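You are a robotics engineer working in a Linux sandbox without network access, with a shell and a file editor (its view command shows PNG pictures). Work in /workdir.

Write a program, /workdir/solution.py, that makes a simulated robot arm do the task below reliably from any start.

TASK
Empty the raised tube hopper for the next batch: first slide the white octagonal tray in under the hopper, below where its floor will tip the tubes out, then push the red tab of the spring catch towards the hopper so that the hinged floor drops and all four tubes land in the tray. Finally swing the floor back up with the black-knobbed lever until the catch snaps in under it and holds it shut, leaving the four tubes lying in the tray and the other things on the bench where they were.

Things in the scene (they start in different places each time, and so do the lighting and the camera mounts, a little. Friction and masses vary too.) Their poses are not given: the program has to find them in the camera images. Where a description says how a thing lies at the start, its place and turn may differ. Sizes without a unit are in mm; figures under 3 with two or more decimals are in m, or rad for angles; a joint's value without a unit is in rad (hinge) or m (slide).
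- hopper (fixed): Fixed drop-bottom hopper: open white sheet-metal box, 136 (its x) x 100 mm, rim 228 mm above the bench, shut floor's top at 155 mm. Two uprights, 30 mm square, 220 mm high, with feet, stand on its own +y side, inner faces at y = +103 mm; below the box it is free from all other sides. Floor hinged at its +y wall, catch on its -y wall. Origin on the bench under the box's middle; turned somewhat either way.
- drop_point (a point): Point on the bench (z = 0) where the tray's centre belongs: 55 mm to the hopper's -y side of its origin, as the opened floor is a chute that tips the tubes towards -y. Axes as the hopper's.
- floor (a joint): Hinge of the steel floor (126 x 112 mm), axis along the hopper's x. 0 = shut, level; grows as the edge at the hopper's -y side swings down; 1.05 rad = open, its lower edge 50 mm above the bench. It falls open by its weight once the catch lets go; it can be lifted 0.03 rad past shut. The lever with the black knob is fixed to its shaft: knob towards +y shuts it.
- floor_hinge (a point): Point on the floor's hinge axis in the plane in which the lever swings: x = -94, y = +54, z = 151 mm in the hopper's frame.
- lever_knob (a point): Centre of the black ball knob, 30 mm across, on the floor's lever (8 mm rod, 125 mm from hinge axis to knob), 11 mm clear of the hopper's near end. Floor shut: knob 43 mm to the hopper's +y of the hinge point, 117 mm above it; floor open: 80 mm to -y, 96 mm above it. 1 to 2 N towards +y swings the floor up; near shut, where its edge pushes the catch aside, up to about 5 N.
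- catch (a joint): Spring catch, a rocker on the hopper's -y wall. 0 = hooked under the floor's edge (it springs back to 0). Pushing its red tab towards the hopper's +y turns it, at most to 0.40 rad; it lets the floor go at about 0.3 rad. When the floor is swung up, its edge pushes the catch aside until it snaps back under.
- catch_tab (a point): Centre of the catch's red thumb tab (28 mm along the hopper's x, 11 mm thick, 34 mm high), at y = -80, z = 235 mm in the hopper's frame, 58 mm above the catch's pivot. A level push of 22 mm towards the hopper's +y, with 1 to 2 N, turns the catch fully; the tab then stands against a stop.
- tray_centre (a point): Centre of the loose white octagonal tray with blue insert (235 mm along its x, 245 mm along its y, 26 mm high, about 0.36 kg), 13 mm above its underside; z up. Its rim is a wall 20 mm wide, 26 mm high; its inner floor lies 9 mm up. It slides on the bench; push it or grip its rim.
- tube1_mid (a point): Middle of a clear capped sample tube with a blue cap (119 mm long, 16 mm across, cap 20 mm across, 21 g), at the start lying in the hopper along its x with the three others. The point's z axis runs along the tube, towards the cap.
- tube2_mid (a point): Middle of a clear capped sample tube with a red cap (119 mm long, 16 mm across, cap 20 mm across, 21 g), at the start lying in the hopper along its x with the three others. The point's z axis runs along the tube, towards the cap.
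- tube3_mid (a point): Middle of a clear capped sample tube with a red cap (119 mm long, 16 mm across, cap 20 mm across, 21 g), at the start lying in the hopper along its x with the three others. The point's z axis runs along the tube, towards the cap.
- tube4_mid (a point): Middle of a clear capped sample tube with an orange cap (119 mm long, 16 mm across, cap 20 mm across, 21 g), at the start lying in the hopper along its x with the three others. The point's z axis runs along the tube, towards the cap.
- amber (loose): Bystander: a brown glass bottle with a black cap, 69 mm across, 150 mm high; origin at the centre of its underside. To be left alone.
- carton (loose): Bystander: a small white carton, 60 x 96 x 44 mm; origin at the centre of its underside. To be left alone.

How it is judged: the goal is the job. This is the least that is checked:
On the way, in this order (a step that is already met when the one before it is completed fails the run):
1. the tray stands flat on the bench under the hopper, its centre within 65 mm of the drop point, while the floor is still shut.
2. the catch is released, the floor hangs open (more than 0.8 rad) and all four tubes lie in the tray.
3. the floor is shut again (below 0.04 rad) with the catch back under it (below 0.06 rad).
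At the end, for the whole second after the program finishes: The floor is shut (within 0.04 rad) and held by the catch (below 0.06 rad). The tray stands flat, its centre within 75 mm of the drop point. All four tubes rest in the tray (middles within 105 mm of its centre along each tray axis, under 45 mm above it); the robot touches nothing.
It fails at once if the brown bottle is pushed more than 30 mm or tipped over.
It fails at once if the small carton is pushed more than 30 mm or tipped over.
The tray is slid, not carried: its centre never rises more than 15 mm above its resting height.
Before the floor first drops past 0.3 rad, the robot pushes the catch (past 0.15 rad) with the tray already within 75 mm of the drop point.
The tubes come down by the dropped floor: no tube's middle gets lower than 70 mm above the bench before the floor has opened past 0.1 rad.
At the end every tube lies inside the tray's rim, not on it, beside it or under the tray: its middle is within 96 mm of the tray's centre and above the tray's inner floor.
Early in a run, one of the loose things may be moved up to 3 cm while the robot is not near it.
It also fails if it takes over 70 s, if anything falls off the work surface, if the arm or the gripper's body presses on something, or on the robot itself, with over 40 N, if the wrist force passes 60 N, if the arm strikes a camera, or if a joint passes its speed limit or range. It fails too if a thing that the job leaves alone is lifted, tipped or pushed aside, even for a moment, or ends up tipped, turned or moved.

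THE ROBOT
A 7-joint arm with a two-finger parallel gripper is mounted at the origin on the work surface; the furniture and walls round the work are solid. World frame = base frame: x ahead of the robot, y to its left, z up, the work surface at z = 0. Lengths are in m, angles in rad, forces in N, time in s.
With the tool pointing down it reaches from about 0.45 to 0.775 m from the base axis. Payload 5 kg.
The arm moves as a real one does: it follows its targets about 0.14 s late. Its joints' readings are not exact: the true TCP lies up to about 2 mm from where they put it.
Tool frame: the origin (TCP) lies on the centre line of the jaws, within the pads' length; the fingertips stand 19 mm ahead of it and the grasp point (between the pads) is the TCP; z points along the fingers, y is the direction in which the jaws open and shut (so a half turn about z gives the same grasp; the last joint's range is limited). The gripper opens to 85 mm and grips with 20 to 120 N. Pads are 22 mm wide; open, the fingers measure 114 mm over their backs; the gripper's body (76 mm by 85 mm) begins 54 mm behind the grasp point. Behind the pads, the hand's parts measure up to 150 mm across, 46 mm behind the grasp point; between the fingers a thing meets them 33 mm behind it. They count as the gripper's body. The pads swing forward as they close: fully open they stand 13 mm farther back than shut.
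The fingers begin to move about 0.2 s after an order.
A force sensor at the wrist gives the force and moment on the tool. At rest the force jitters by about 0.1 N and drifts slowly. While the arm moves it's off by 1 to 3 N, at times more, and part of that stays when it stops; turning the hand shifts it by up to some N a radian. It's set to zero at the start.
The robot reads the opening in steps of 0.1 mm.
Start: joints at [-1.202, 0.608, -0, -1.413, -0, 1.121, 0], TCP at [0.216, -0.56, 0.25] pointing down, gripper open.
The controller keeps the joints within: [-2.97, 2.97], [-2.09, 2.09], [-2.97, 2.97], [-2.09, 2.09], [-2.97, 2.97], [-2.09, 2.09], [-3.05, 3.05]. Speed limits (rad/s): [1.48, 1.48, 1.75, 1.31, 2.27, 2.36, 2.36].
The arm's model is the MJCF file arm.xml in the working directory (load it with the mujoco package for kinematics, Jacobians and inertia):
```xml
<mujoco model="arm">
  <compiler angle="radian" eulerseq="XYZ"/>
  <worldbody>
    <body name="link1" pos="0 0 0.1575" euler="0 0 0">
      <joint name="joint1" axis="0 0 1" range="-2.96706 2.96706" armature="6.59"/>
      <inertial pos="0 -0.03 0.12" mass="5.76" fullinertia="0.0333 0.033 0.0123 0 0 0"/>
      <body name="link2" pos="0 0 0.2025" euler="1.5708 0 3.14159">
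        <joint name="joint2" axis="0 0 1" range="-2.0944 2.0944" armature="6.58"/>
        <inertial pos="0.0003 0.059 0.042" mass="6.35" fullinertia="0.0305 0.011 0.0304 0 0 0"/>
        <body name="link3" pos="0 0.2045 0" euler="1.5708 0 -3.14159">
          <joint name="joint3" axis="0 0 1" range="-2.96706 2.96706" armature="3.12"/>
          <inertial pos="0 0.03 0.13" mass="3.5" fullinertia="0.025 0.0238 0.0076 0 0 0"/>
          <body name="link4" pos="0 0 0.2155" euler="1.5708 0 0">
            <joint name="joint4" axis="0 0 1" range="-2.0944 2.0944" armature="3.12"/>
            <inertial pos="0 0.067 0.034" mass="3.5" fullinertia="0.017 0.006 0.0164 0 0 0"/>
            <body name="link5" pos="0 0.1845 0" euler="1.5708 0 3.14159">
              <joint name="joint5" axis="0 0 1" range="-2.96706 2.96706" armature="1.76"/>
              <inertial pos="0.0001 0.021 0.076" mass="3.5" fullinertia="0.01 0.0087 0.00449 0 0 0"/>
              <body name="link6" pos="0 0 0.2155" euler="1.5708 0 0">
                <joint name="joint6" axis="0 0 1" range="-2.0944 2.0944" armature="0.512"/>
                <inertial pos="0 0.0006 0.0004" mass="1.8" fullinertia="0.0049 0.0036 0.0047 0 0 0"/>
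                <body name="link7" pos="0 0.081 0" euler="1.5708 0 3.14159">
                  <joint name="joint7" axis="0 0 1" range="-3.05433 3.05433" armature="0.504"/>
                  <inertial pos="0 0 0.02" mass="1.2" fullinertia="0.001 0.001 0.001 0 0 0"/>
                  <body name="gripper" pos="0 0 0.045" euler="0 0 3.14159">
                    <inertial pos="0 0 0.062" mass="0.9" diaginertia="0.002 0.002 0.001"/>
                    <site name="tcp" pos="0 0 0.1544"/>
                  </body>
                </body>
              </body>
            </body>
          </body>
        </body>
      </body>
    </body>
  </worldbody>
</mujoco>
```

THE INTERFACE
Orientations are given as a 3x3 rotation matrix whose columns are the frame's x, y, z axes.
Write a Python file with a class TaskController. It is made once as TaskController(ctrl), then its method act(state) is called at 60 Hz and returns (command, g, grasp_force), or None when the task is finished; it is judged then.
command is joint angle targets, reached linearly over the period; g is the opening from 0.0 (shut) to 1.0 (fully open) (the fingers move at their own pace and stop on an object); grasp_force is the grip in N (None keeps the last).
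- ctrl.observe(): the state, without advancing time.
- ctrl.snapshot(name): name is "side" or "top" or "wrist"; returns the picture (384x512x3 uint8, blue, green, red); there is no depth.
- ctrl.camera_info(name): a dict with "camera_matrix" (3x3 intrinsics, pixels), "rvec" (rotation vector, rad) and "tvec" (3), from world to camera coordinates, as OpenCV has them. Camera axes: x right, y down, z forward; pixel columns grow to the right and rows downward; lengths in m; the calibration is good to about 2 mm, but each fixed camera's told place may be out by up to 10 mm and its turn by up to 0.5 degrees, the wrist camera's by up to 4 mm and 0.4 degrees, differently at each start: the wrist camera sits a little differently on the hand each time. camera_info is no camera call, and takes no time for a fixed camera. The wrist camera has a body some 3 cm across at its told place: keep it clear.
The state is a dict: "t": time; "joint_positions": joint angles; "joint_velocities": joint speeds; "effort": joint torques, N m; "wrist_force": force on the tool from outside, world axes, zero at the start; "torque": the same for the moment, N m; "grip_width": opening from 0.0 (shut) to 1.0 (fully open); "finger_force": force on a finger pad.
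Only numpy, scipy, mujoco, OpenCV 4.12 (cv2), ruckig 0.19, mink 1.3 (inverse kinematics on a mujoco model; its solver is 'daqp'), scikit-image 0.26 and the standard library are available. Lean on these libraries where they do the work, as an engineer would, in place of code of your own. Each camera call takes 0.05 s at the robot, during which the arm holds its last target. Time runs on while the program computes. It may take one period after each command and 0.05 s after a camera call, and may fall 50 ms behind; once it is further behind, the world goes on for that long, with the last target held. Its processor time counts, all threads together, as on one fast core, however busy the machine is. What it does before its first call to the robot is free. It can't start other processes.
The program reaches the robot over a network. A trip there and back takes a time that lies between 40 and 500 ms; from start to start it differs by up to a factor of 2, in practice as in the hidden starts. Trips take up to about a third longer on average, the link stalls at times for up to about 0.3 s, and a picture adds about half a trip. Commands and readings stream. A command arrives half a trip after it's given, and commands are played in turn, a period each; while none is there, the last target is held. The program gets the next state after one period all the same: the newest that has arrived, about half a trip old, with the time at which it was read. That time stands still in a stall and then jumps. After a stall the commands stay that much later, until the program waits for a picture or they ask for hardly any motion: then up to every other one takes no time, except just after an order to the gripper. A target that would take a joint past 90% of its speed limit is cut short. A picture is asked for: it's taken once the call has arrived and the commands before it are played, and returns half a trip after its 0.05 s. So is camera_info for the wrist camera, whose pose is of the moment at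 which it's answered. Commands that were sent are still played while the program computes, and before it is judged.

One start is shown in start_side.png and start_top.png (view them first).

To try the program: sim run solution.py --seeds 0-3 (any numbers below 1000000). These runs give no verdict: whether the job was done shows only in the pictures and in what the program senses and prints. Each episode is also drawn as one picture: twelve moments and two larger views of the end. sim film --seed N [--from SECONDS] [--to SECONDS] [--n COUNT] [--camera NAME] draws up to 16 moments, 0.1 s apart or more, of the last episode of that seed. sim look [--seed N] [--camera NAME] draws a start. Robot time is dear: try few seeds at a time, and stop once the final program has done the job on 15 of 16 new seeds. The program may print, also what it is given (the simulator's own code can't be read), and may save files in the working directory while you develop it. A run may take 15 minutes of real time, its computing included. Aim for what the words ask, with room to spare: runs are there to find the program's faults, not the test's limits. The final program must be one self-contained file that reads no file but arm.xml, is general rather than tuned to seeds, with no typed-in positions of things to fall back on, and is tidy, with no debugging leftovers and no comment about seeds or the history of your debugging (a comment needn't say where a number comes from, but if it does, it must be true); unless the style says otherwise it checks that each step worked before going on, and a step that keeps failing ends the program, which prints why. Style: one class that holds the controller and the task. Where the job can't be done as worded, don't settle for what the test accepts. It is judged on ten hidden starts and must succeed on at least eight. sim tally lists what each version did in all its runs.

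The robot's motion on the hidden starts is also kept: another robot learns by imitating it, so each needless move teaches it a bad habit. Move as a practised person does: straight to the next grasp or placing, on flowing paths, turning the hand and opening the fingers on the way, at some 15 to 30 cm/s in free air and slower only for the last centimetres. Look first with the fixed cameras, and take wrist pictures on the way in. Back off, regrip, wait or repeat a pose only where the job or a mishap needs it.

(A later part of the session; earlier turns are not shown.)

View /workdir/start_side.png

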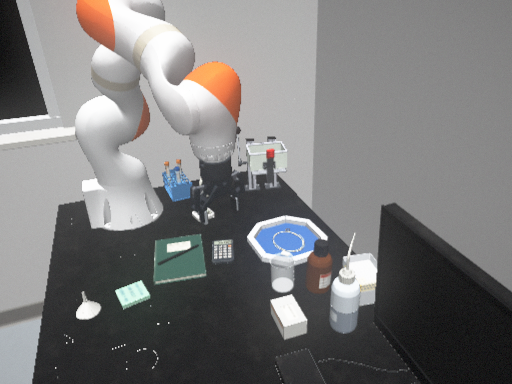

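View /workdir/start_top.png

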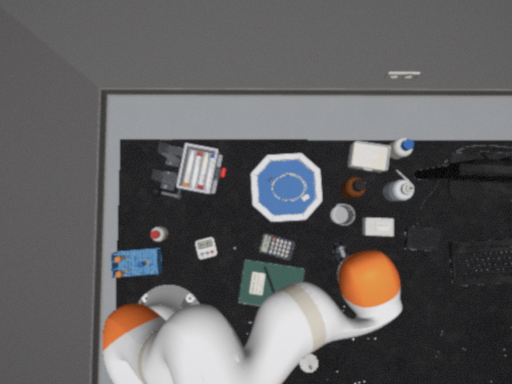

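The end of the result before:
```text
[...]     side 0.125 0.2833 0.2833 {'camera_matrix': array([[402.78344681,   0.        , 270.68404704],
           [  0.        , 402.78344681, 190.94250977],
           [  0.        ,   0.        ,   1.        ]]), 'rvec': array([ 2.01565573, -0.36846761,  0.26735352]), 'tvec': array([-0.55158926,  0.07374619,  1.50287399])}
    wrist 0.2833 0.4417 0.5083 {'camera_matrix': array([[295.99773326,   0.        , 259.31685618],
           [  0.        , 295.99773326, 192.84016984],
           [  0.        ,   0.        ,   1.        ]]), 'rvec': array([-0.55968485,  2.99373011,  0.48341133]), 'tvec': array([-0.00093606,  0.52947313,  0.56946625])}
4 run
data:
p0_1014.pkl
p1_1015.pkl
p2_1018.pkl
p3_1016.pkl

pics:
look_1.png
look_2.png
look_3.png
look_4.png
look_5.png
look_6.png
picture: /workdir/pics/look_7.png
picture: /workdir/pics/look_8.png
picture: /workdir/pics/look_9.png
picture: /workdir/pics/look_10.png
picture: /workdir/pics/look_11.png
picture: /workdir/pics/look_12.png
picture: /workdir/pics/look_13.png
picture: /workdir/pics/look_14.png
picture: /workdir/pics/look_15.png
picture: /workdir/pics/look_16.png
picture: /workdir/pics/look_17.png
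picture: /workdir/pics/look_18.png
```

```bash
cd /workdir; cat > dev/v.py <<'E'
import cv2,numpy as np,pickle,glob
ims=[cv2.resize(cv2.imread(f'pics/look_{i}.png')[110:330,100:440],None,fx=1.5,fy=1.5,interpolation=cv2.INTER_CUBIC) for i in range(7,19)]
cv2.imwrite('data/tops.png',np.vstack([np.hstack(ims[i:i+3]) for i in range(0,12,3)]))
rows=[]
for f in sorted(glob.glob('data/p*.pkl')):
    d=pickle.load(open(f,'rb'))
    for n in ('top','side','wrist'):
        i=d[n+'_info'];R=cv2.Rodrigues(i['rvec'])[0];print(n,-R.T@i['tvec'],R[2])
    rows.append(np.hstack([cv2.resize(d['top'][125:225,140:260],None,fx=4,fy=4,interpolation=cv2.INTER_CUBIC),cv2.resize(d['side'][115:215,205:325],None,fx=4,fy=4,interpolation=cv2.INTER_CUBIC),cv2.resize(d['wrist'],(533,400))]))
print(R)
cv2.imwrite('data/z.png',np.vstack(rows))
E
python dev/v.py
```

View /workdir/data/tops.png

View /workdir/data/z.png

```text
top [ 0.35653569 -0.30222472  1.47465007] [ 0.05967602 -0.00390882 -0.99821015]
side [ 0.02519009 -1.40786202  0.76642035] [ 0.32783582  0.82022228 -0.4687847 ]
wrist [ 0.24510702 -0.63616515  0.37396558] [-0.11300439  0.29362272 -0.94921847]
top [ 0.34631418 -0.31166221  1.50798804] [ 0.08300908  0.00385222 -0.99654135]
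side [ 0.03137577 -1.41045048  0.7622149 ] [ 0.33168985  0.83921565 -0.430928  ]
wrist [ 0.24511107 -0.63616456  0.37396292] [-0.11300449  0.2936228  -0.94921843]
top [ 0.36109905 -0.31183931  1.50206111] [ 6.72805132e-02  3.30044206e-04 -9.97734045e-01]
side [ 0.00702087 -1.41112113  0.75960998] [ 0.34307561  0.82401556 -0.45088522]
wrist [ 0.2451087  -0.63616481  0.37396596] [-0.11300444  0.2936228  -0.94921844]
top [ 0.36170656 -0.29304406  1.48230981] [ 0.08387038 -0.0013521  -0.99647576]
side [ 0.00749619 -1.41243782  0.74273709] [ 0.33890943  0.83310256 -0.43712759]
wrist [ 0.24510745 -0.63616505  0.37396595] [-0.11300439  0.29362272 -0.94921847]
[[-9.32499275e-01 -3.61171153e-01 -7.07468909e-04]
 [-3.43038058e-01  8.85065590e-01  3.14616898e-01]
 [-1.13004391e-01  2.93622718e-01 -9.49218472e-01]]
```

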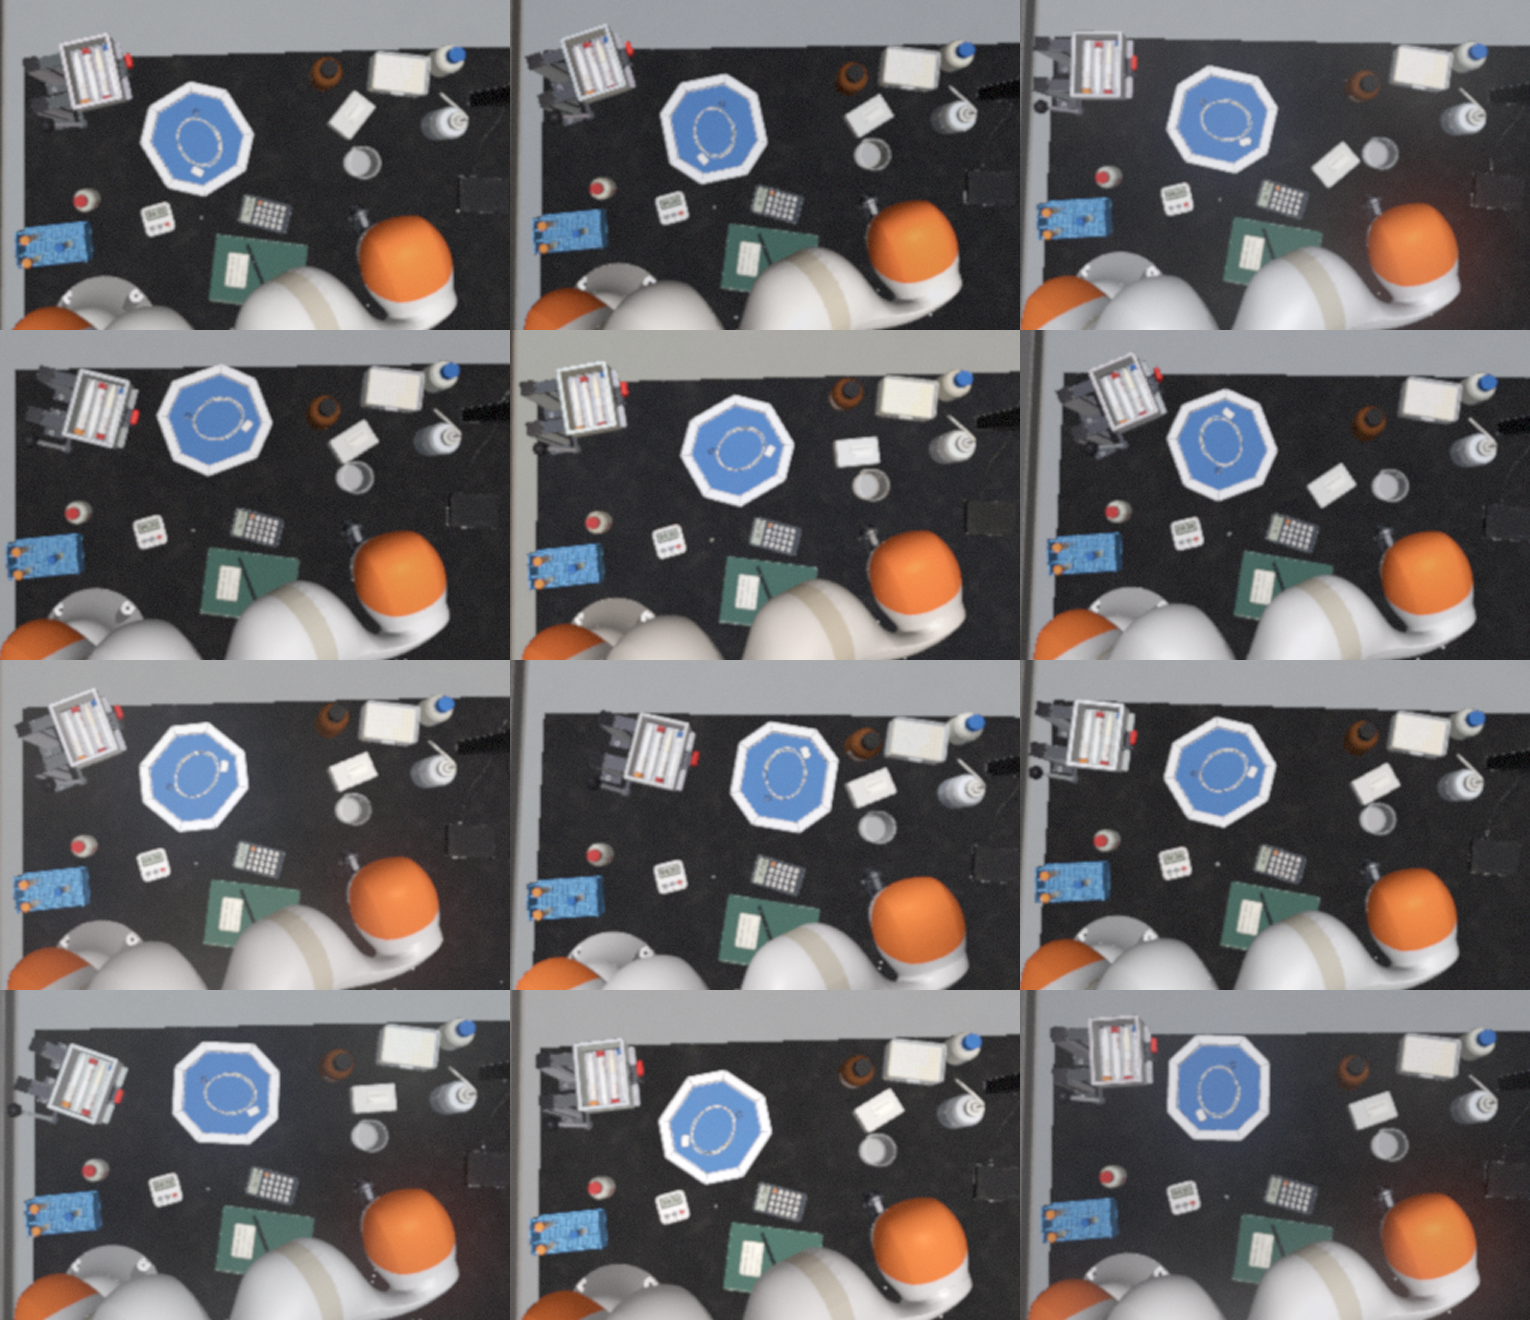

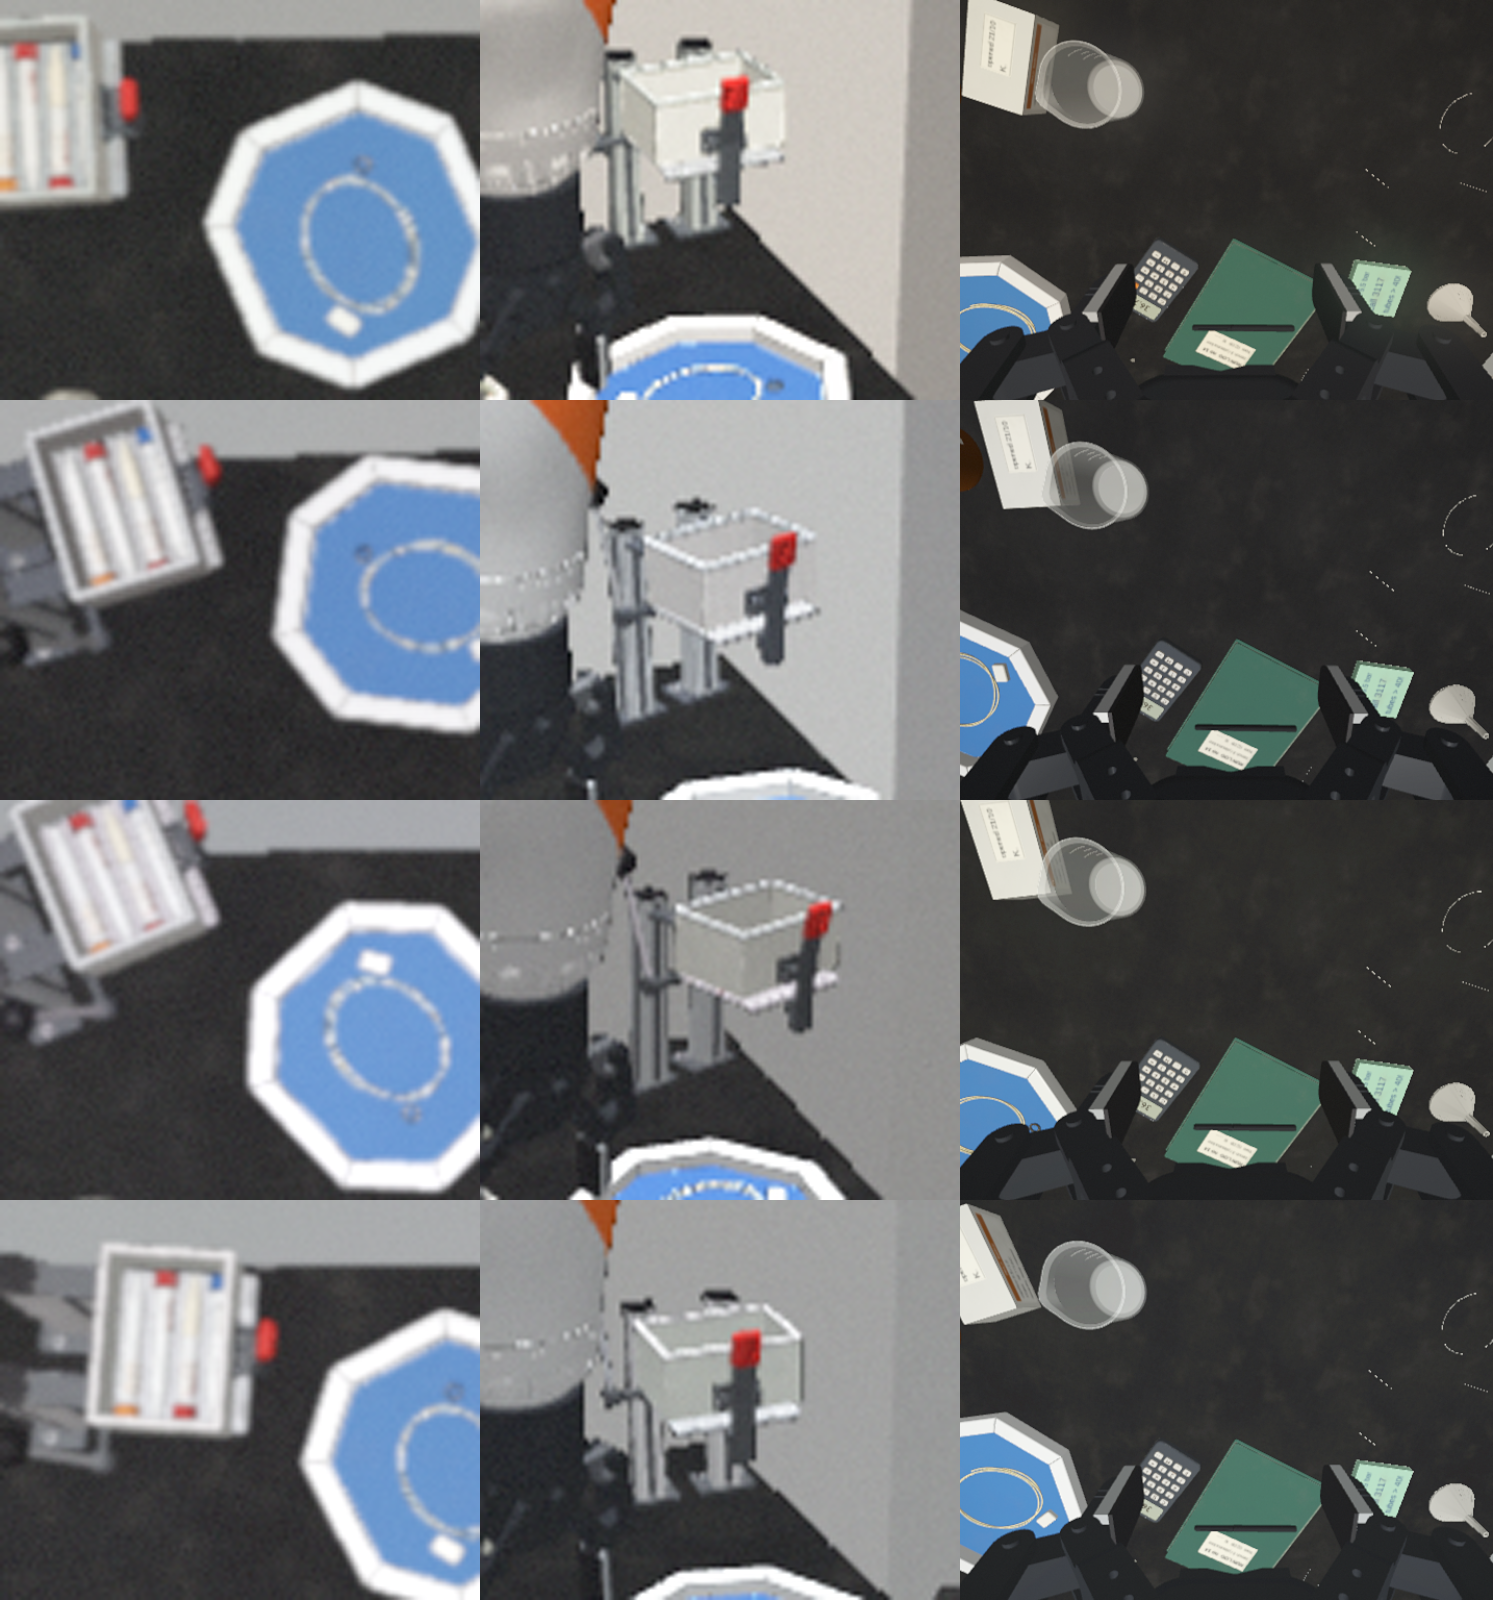

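```bash
cd /workdir; for s in $(seq 16 55); do sim look --seed $s --camera top >/dev/null; done; cat > dev/m.py <<'E'
import cv2,numpy as np,pickle,glob
def bp(i,uv,z):
    R=cv2.Rodrigues(i['rvec'])[0];C=-R.T@i['tvec'];d=R.T@np.linalg.solve(i['camera_matrix'],[*uv,1]);return C+d*(z-C[2])/d[2]
for f in sorted(glob.glob('data/p*.pkl')):
    d=pickle.load(open(f,'rb'))
    for n in('top','side'):
        h=cv2.cvtColor(d[n],cv2.COLOR_BGR2HSV)
        for nm,m,z in (('red',((h[...,0]<5)|(h[...,0]>174))&(h[...,1]>150)&(h[...,2]>110),.24),('blue',(abs(h[...,0].astype(int)-108)<8)&(h[...,1]>90)&(h[...,2]>100),.009)):
            k,l,st,c=cv2.connectedComponentsWithStats(m.astype(np.uint8))
            print(n,nm,[(st[j,4],bp(d[n+'_info'],c[j],z)[:2].round(3).tolist(),np.median(h[l==j],0).tolist()) for j in range(1,k) if st[j,4]>(8 if nm=='red' else 300)])
    print('edge',bp(d['top_info'],(250,136),0))
ims=[cv2.imread(f'pics/look_{i}.png')[115:285,115:425] for i in range(19,59)]
cv2.imwrite('data/tops.png',np.vstack([np.hstack(ims[i:i+5]) for i in range(0,40,5)]))
E
python dev/m.py
```

View /workdir/data/tops.png

```text
top red [(np.int32(35), [0.542, -0.054], [1.0, 174.0, 192.0]), (np.int32(37), [0.3, 0.008], [0.0, 157.0, 201.0])]
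top blue [(np.int32(1618), [0.457, -0.205], [106.0, 124.0, 198.0]), (np.int32(539), [0.443, -0.209], [106.0, 125.0, 198.0]), (np.int32(1093), [0.194, 0.117], [102.0, 114.0, 189.0])]
side red [(np.int32(46), [0.542, -0.098], [1.0, 198.0, 192.0])]
side blue [(np.int32(589), [0.206, 0.112], [104.0, 134.0, 174.0]), (np.int32(873), [0.465, -0.228], [107.0, 142.0, 228.0])]
edge [ 0.62019272 -0.28522388  0.        ]
top red [(np.int32(27), [0.593, -0.108], [1.0, 170.0, 187.0]), (np.int32(29), [0.312, -0.002], [0.0, 156.0, 199.0])]
top blue [(np.int32(1581), [0.517, -0.253], [107.0, 128.0, 201.0]), (np.int32(525), [0.512, -0.267], [107.0, 128.0, 201.0]), (np.int32(963), [0.209, 0.111], [104.0, 118.0, 193.0])]
side red [(np.int32(41), [0.592, -0.096], [1.0, 194.0, 158.0])]
side blue [(np.int32(570), [0.206, 0.156], [105.0, 139.0, 167.0]), (np.int32(936), [0.518, -0.234], [106.0, 141.0, 245.0])]
edge [ 0.65277755 -0.28440431  0.        ]
top red [(np.int32(21), [0.618, -0.101], [0.0, 163.0, 205.0]), (np.int32(21), [0.305, -0.012], [0.0, 153.0, 210.0])]
top blue [(np.int32(1575), [0.45, -0.244], [107.0, 123.0, 213.0]), (np.int32(521), [0.464, -0.237], [107.0, 123.0, 213.0]), (np.int32(1077), [0.199, 0.096], [104.0, 116.0, 202.0])]
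side red [(np.int32(35), [0.611, -0.127], [1.0, 197.0, 148.0]), (np.int32(9), [0.231, -0.312], [0.0, 167.0, 122.0])]
side blue [(np.int32(622), [0.209, 0.109], [105.0, 136.0, 133.0]), (np.int32(913), [0.458, -0.24], [108.0, 144.0, 235.0])]
edge [ 0.64133659 -0.28689499  0.        ]
top red [(np.int32(38), [0.543, -0.141], [1.0, 170.5, 198.0]), (np.int32(22), [0.312, -0.002], [0.0, 153.0, 207.0])]
top blue [(np.int32(1610), [0.472, -0.277], [107.0, 123.0, 207.0]), (np.int32(528), [0.458, -0.281], [107.0, 123.0, 207.0]), (np.int32(1120), [0.207, 0.108], [103.0, 114.0, 199.0])]
side red [(np.int32(53), [0.522, -0.161], [1.0, 195.0, 155.0]), (np.int32(9), [0.224, -0.304], [0.0, 165.0, 136.0])]
side blue [(np.int32(612), [0.198, 0.133], [105.0, 138.0, 143.0]), (np.int32(1006), [0.459, -0.275], [107.0, 147.0, 233.0])]
edge [ 0.6635403  -0.26869676  0.        ]
```

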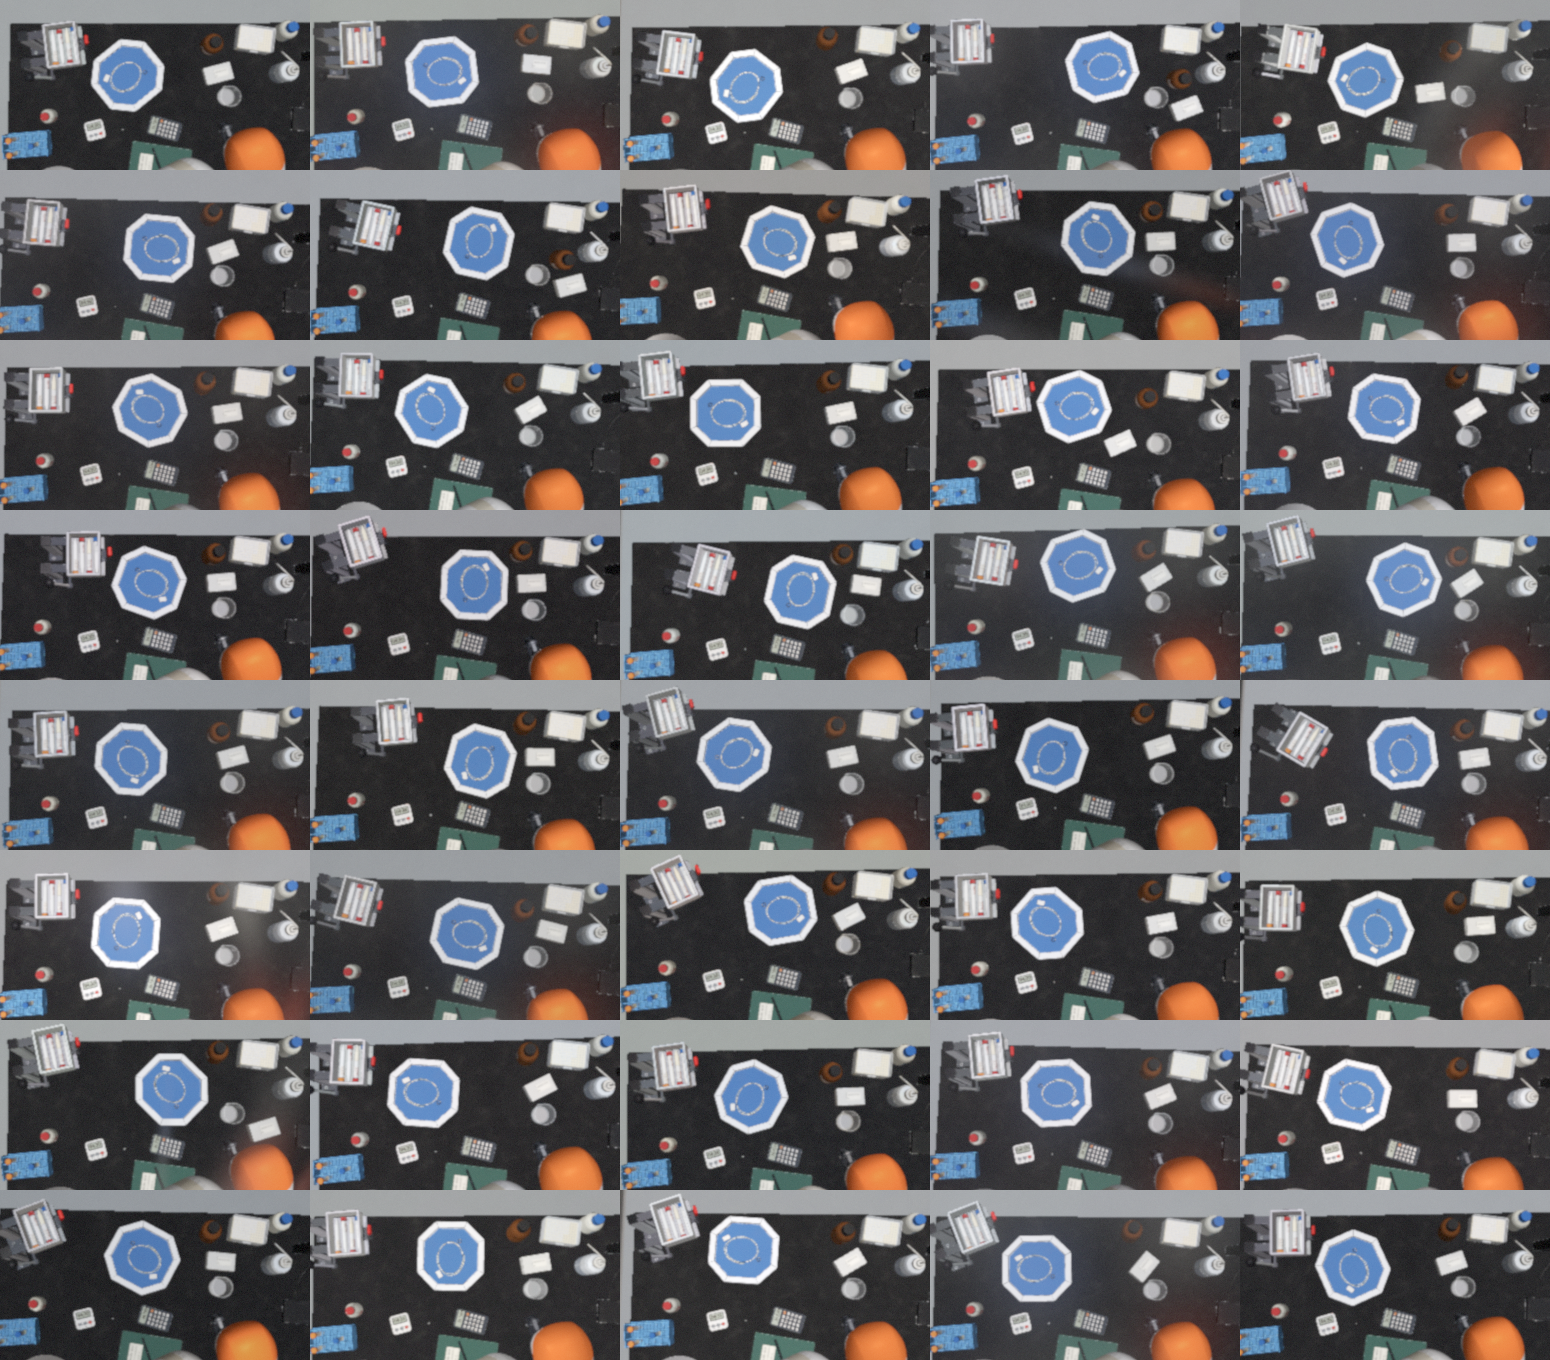

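```bash
cd /workdir; cat > solution.py <<'E'
"""Empties the tube hopper: slides the tray under it, trips the catch and shuts the floor again."""
import os

import cv2
import mujoco
import numpy as np
from scipy.ndimage import map_coordinates
from scipy.optimize import least_squares, minimize
from scipy.spatial.transform import Rotation

DT = 1 / 60
UP = np.array([0.0, 0.0, 1.0])

# Tray: distances of its eight outer faces from the centre, the first along its x.
TRAY_FACES = np.array([0.1175, 0.120, 0.1225, 0.120] * 2)
RIM_WIDTH, RIM_TOP, TRAY_FLOOR = 0.020, 0.026, 0.009

# Hopper, in its own frame.
BOX_HALF, BOX_TOP = np.array([0.068, 0.050]), 0.228
TAB = np.array([0.0, -0.080, 0.235])


class TaskController:
    @staticmethod
    def turn(yaw):
        c, s = np.cos(yaw), np.sin(yaw)
        return np.array([[c, -s, 0.0], [s, c, 0.0], [0.0, 0.0, 1.0]])

    @staticmethod
    def make_view(image, info):
        rot = cv2.Rodrigues(np.asarray(info["rvec"], float))[0]
        return {"bgr": image, "hsv": cv2.cvtColor(image, cv2.COLOR_BGR2HSV),
                "K": np.asarray(info["camera_matrix"]), "R": rot.T, "C": -rot.T @ np.ravel(info["tvec"])}

    @staticmethod
    def project(view, points):
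        p = (points - view["C"]) @ view["R"] @ view["K"].T
        return p[..., :2] / p[..., 2:]

    @staticmethod
    def on_plane(view, pixels, z):
        pixels = np.asarray(pixels, float)
        rays = np.concatenate([pixels, np.ones_like(pixels[..., :1])], -1) @ np.linalg.inv(view["K"]).T @ view["R"].T
        return view["C"] + rays * ((z - view["C"][2]) / rays[..., 2:])

    @staticmethod
    def red(view):
        h, s, v = cv2.split(view["hsv"])
        return (((h < 5) | (h > 173)) & (s > 120) & (v > 70)).astype(np.uint8)

    def find_tray(self, view, guess=None):
        h, s, v = cv2.split(view["hsv"])
        blue = ((h > 98) & (h < 118) & (s > 65) & (v > 90)).astype(np.uint8)
        outlines = cv2.findContours(blue, cv2.RETR_EXTERNAL, cv2.CHAIN_APPROX_NONE)[0]
        pixels = max(outlines, key=cv2.contourArea)[:, 0]
        low, high = (self.on_plane(view, pixels, z)[:, :2] for z in (TRAY_FLOOR, RIM_TOP))

        def miss(pose):
            angles = pose[2] + np.arange(8) * np.pi / 4
            normals = np.array([np.cos(angles), np.sin(angles)])
            out = np.maximum((low - pose[:2]) @ normals, (high - pose[:2]) @ normals)
            return (out - (TRAY_FACES - RIM_WIDTH)).max(1)
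        fits = [least_squares(miss, [*low.mean(0), a], loss="cauchy", f_scale=0.002, x_scale=[1, 1, 10]) for a in np.arange(8)*np.pi/8]
        best = min(fits, key=lambda f: f.cost)
        return best.x, best.fun

    def find_hopper(self, view):
        grey = view["bgr"].min(2).astype(np.float32)
        t = np.linspace(-0.85, 0.85, 16)
        one = np.ones_like(t)
        def ring(grow):
            a, b = BOX_HALF + grow
            xy = np.concatenate([np.c_[a*t, b*one], np.c_[a*t, -b*one], np.c_[a*one, b*t], np.c_[-a*one, b*t]])
            return np.c_[xy, np.full(len(xy), BOX_TOP)]
        rings = np.array([ring(g) for g in (-0.006, 0.0, 0.006)])
        def score(poses):
            poses = np.atleast_2d(poses)
            rot = Rotation.from_euler("z", poses[:, 2:]).as_matrix()
            pts = np.einsum("nij,rpj->nrpi", rot, rings) + np.c_[poses[:, :2], np.zeros(len(poses))][:, None, None]
            uv = self.project(view, pts)
            g = map_coordinates(grey, [uv[..., 1], uv[..., 0]], order=1, mode="nearest")
            return (np.tanh((g[:, 1] - g[:, 0]) / 40) + np.tanh((g[:, 1] - g[:, 2]) / 40)).mean(1) / 2
        n, _, stats, centres = cv2.connectedComponentsWithStats(self.red(view))
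        yaws = np.radians(np.arange(-180, 180, 4))
        arm = Rotation.from_euler("z", yaws[:, None]).apply(TAB)[:, :2]
        poses = np.concatenate([np.c_[self.on_plane(view, centres[i], 0.24)[:2] - arm, yaws] for i in range(1, n) if 10 < stats[i, 4] < 100])
        sc=score(poses)
        start = poses[np.argmax(sc)]
        fit = minimize(lambda p: -score(p)[0], start, method="Nelder-Mead", options={"initial_simplex": start + np.r_[np.zeros((1, 3)), np.diag([0.003, 0.003, 0.04])], "xatol": 5e-4, "fatol": 1e-2})
        return fit.x, -fit.fun, sc.max(), fit.x-start
E
cat > dev/t1.py <<'E'
import sys;sys.path.insert(0,'.')
from solution import *
import pickle,glob,time
T=TaskController.__new__(TaskController)
ds=[pickle.load(open(f,'rb')) for f in sorted(glob.glob('data/p*.pkl'))]
vs=[T.make_view(d['top'],d['top_info']) for d in ds]+[T.make_view(cv2.imread(f'pics/look_{i}.png'),ds[2]['top_info']) for i in range(7,59)]
out=[]
for v in vs:
    t=time.time();p,r=T.find_tray(v);t1=time.time();h,*s=T.find_hopper(v);t2=time.time()
    print(p.round(3),np.median(r).round(4),r.std().round(4),h.round(3),np.round(s[:2],2),s[2].round(3),round(t1-t,3),round(t2-t1,3))
    c=T.project(v,np.r_[h[:2],.228]);x0,y0=int(c[0])-35,int(c[1])-35
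    im=cv2.resize(v['bgr'][y0:y0+70,x0:x0+70],None,fx=3,fy=3,interpolation=cv2.INTER_CUBIC)
    P=np.array([[.068,.05,.228],[.068,-.05,.228],[-.068,-.05,.228],[-.068,.05,.228]])@T.turn(h[2]).T+np.r_[h[:2],0]
    cv2.polylines(im,[((T.project(v,P)-[x0,y0]+.5)*3-.5).round().astype(np.int32)],True,(0,200,0));out.append(im)
cv2.imwrite('data/z.png',np.vstack([np.hstack(out[i:i+8]) for i in range(0,56,8)]))
E
python dev/t1.py
```

View /workdir/data/z.png

```text
[ 0.451 -0.207  0.397] -0.0003 0.0041 [0.538 0.029 0.046] [0.48 0.37] [ 0.002  0.002 -0.024] 0.055 0.036
[ 0.515 -0.26   2.927] -0.0009 0.0029 [ 0.574 -0.028  0.28 ] [0.58 0.31] [0.003 0.003 0.001] 0.038 0.015
[ 0.457 -0.24   0.759] 0.0 0.0039 [ 0.589 -0.026  0.388] [0.49 0.37] [-0.002 -0.     0.039] 0.035 0.015
[ 0.466 -0.279  0.48 ] -0.0001 0.004 [ 0.547 -0.058 -0.06 ] [0.59 0.36] [-0.002  0.003  0.01 ] 0.035 0.014
[ 0.4   -0.216  2.158] 0.0002 0.0028 [ 0.538 -0.011  0.217] [0.68 0.42] [0.001 0.004 0.007] 0.076 0.015
[ 0.424 -0.232  0.196] -0.0002 0.0041 [0.555 0.004 0.313] [0.39 0.35] [-0.001 -0.     0.033] 0.034 0.014
[ 0.447 -0.229  2.885] -0.0023 0.0026 [ 0.552  0.018 -0.018] [0.48 0.47] [ 0.001  0.    -0.018] 0.037 0.016
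[ 0.518 -0.26   0.333] 0.0003 0.0028 [ 0.523 -0.022 -0.26 ] [0.75 0.17] [-0.001  0.006  0.02 ] 0.05 0.016
[ 0.443 -0.289  0.517] -0.0009 0.0026 [0.545 0.019 0.171] [0.63 0.38] [-0.002  0.003  0.031] 0.046 0.014
[ 0.458 -0.229  0.343] -0.0001 0.004 [ 0.558 -0.037  0.392] [0.38 0.31] [-0.001 -0.     0.043] 0.043 0.014
[ 0.452 -0.209  2.442] -0.0006 0.0039 [0.545 0.005 0.363] [0.49 0.46] [-0.001  0.001  0.014] 0.034 0.015
[ 0.45  -0.401  1.343] -0.0007 0.0028 [ 0.495 -0.126 -0.243] [0.66 0.38] [ 0.002  0.003 -0.034] 0.047 0.015
[ 0.465 -0.224  2.107] -0.0004 0.004 [ 0.53   0.02  -0.123] [0.53 0.4 ] [ 0.003  0.001 -0.053] 0.032 0.019
[ 0.486 -0.287  3.063] -0.0008 0.0027 [ 0.491  0.005 -0.349] [0.69 0.57] [0.001 0.003 0.   ] 0.058 0.015
[ 0.404 -0.236  1.009] 0.0001 0.0026 [ 0.509 -0.012  0.098] [0.63 0.39] [ 0.     0.003 -0.042] 0.053 0.015
[ 0.501 -0.222  1.588] -0.0009 0.0032 [ 0.561 -0.021  0.063] [0.57 0.47] [-0.     0.003 -0.007] 0.051 0.015
[ 0.444 -0.258  0.669] -0.0009 0.0026 [ 0.531 -0.06   0.13 ] [0.39 0.35] [-0.001  0.001 -0.01 ] 0.033 0.015
[ 0.457 -0.273  0.127] -0.0002 0.0027 [ 0.532 -0.016  0.047] [0.7  0.46] [ 0.001  0.004 -0.023] 0.05 0.015
[ 0.406 -0.251  2.46 ] -0.0009 0.0038 [ 0.498 -0.043 -0.138] [0.43 0.39] [-0.004  0.001  0.001] 0.03 0.017
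[ 0.471 -0.418  1.802] -0.0003 0.0042 [ 0.542  0.014 -0.002] [0.42 0.38] [ 0.001  0.    -0.072] 0.09 0.032
[ 0.427 -0.25   2.027] 0.0002 0.0041 [ 0.518 -0.05  -0.166] [0.53 0.39] [ 0.002  0.002 -0.026] 0.095 0.023
[ 0.432 -0.37   1.462] -0.0002 0.0041 [ 0.505  0.    -0.088] [0.48 0.45] [ 0.     0.001 -0.018] 0.068 0.026
[ 0.449 -0.405  2.903] -0.0 0.0042 [ 0.494 -0.068 -0.226] [0.44 0.4 ] [-0.002  0.001 -0.016] 0.086 0.029
[ 0.455 -0.365  1.265] -0.0012 0.0039 [ 0.55  -0.062  0.11 ] [0.57 0.39] [ 0.001  0.003 -0.03 ] 0.092 0.042
[ 0.466 -0.403  2.227] 0.0003 0.0026 [ 0.578 -0.069  0.138] [0.66 0.5 ] [ 0.001  0.003 -0.002] 0.145 0.025
[ 0.464 -0.184  1.843] -0.0015 0.0028 [0.593 0.004 0.274] [0.5  0.41] [ 0.002  0.001 -0.005] 0.06 0.023
[ 0.46  -0.338  2.607] -0.0016 0.0024 [ 0.514 -0.013 -0.004] [0.49 0.44] [-0.001  0.001 -0.004] 0.084 0.025
[ 0.46  -0.235  0.557] -0.0003 0.0039 [ 0.561 -0.013 -0.027] [0.49 0.39] [ 0.002  0.001 -0.027] 0.095 0.03
[ 0.45  -0.179  0.766] -0.0004 0.0043 [0.562 0.016 0.109] [0.71 0.3 ] [-0.002  0.005  0.039] 0.082 0.023
[ 0.475 -0.316  0.27 ] -0.0014 0.0027 [ 0.507 -0.108  0.144] [0.53 0.33] [ 0.003  0.002 -0.065] 0.072 0.025
[ 0.467 -0.317  1.401] -0.0002 0.004 [ 0.554 -0.077  0.15 ] [0.38 0.29] [ 0.003  0.001 -0.059] 0.063 0.021
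[ 0.453 -0.334  2.782] -0.002 0.0025 [ 0.534 -0.129  0.003] [0.48 0.29] [-0.002  0.002  0.003] 0.067 0.024
[ 0.443 -0.388  1.578] -0.0018 0.0029 [ 0.573 -0.025  0.297] [0.59 0.57] [0.    0.    0.017] 0.079 0.023
[ 0.417 -0.445  1.379] -0.0013 0.0029 [ 0.482 -0.146 -0.263] [0.45 0.36] [ 0.003 -0.    -0.054] 0.078 0.025
[ 0.514 -0.331  0.252] -0.0005 0.003 [ 0.511 -0.056 -0.163] [0.66 0.43] [ 0.003  0.002 -0.024] 0.093 0.024
[ 0.462 -0.388  0.47 ] -0.0008 0.0027 [ 0.574 -0.017  0.246] [0.58 0.36] [-0.003  0.001  0.036] 0.089 0.024
[ 0.43  -0.269  2.259] -0.0003 0.0025 [ 0.501 -0.029  0.048] [0.51 0.45] [-0.001  0.001 -0.022] 0.066 0.025
[ 0.421 -0.41   1.246] -0.0019 0.0028 [ 0.54  -0.131  0.081] [0.57 0.45] [-0.001  0.002  0.012] 0.085 0.025
[ 0.447 -0.21   0.651] -0.0001 0.0026 [ 0.57  -0.015  0.26 ] [0.52 0.47] [ 0.001  0.001 -0.02 ] 0.083 0.017
[ 0.444 -0.238  1.207] -0.0015 0.0025 [0.521 0.006 0.091] [0.54 0.44] [-0.002  0.001  0.021] 0.037 0.015
[ 0.449 -0.384  1.629] -0.0002 0.003 [ 0.484 -0.063 -0.546] [0.67 0.57] [-0.     0.002  0.012] 0.066 0.02
[ 0.415 -0.25   1.447] -0.0021 0.0027 [ 0.526 -0.03   0.005] [0.61 0.37] [-0.003  0.003  0.005] 0.074 0.027
[ 0.412 -0.362 -0.176] -0.001 0.0028 [ 0.513 -0.011 -0.254] [0.55 0.41] [ 0.003  0.001 -0.044] 0.116 0.026
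[ 0.496 -0.376  0.177] -0.0015 0.0028 [ 0.571 -0.038  0.425] [0.63 0.55] [0.001 0.001 0.007] 0.068 0.025
[ 0.452 -0.219  2.369] -0.0006 0.0026 [ 0.526 -0.001  0.039] [0.54 0.35] [ 0.002  0.003 -0.031] 0.072 0.014
[ 0.432 -0.29   1.932] -0.0014 0.0029 [ 0.491  0.016 -0.029] [0.67 0.41] [ 0.001  0.004 -0.029] 0.032 0.015
[ 0.463 -0.415  2.37 ] 0.0004 0.0023 [ 0.58  -0.031  0.203] [0.64 0.34] [ 0.003  0.003 -0.006] 0.041 0.016
[ 0.453 -0.207 -0.053] -0.0007 0.0028 [ 0.541  0.013 -0.04 ] [0.68 0.41] [-0.002  0.003  0.029] 0.048 0.014
[ 0.439 -0.27   2.626] -0.0002 0.0039 [ 0.526 -0.027  0.129] [0.42 0.36] [-0.     0.002 -0.011] 0.037 0.015
[ 0.452 -0.252  0.112] -0.0016 0.0029 [ 0.56  -0.045  0.098] [0.57 0.45] [ 0.001  0.002 -0.042] 0.041 0.016
[ 0.446 -0.209  1.332] -0.0004 0.0039 [ 0.517 -0.003 -0.229] [0.55 0.41] [ 0.002  0.002 -0.019] 0.034 0.015
[ 0.47  -0.31   2.659] -0.0003 0.0025 [0.559 0.017 0.36 ] [0.6  0.35] [-0.002  0.003  0.011] 0.061 0.016
[ 0.476 -0.304 -0.015] 0.0002 0.0041 [0.536 0.026 0.071] [0.54 0.35] [-0.002  0.003  0.001] 0.031 0.015
[ 0.498 -0.244  3.007] -0.0018 0.0029 [ 0.577 -0.029  0.307] [0.49 0.44] [-0.    -0.001  0.028] 0.038 0.015
[ 0.432 -0.183  0.025] -0.0015 0.0029 [0.555 0.006 0.371] [0.45 0.39] [-0.001  0.     0.022] 0.043 0.015
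[ 0.436 -0.204  1.94 ] -0.0003 0.0028 [ 0.539 -0.015  0.008] [0.65 0.21] [-0.002  0.005  0.008] 0.058 0.018
```

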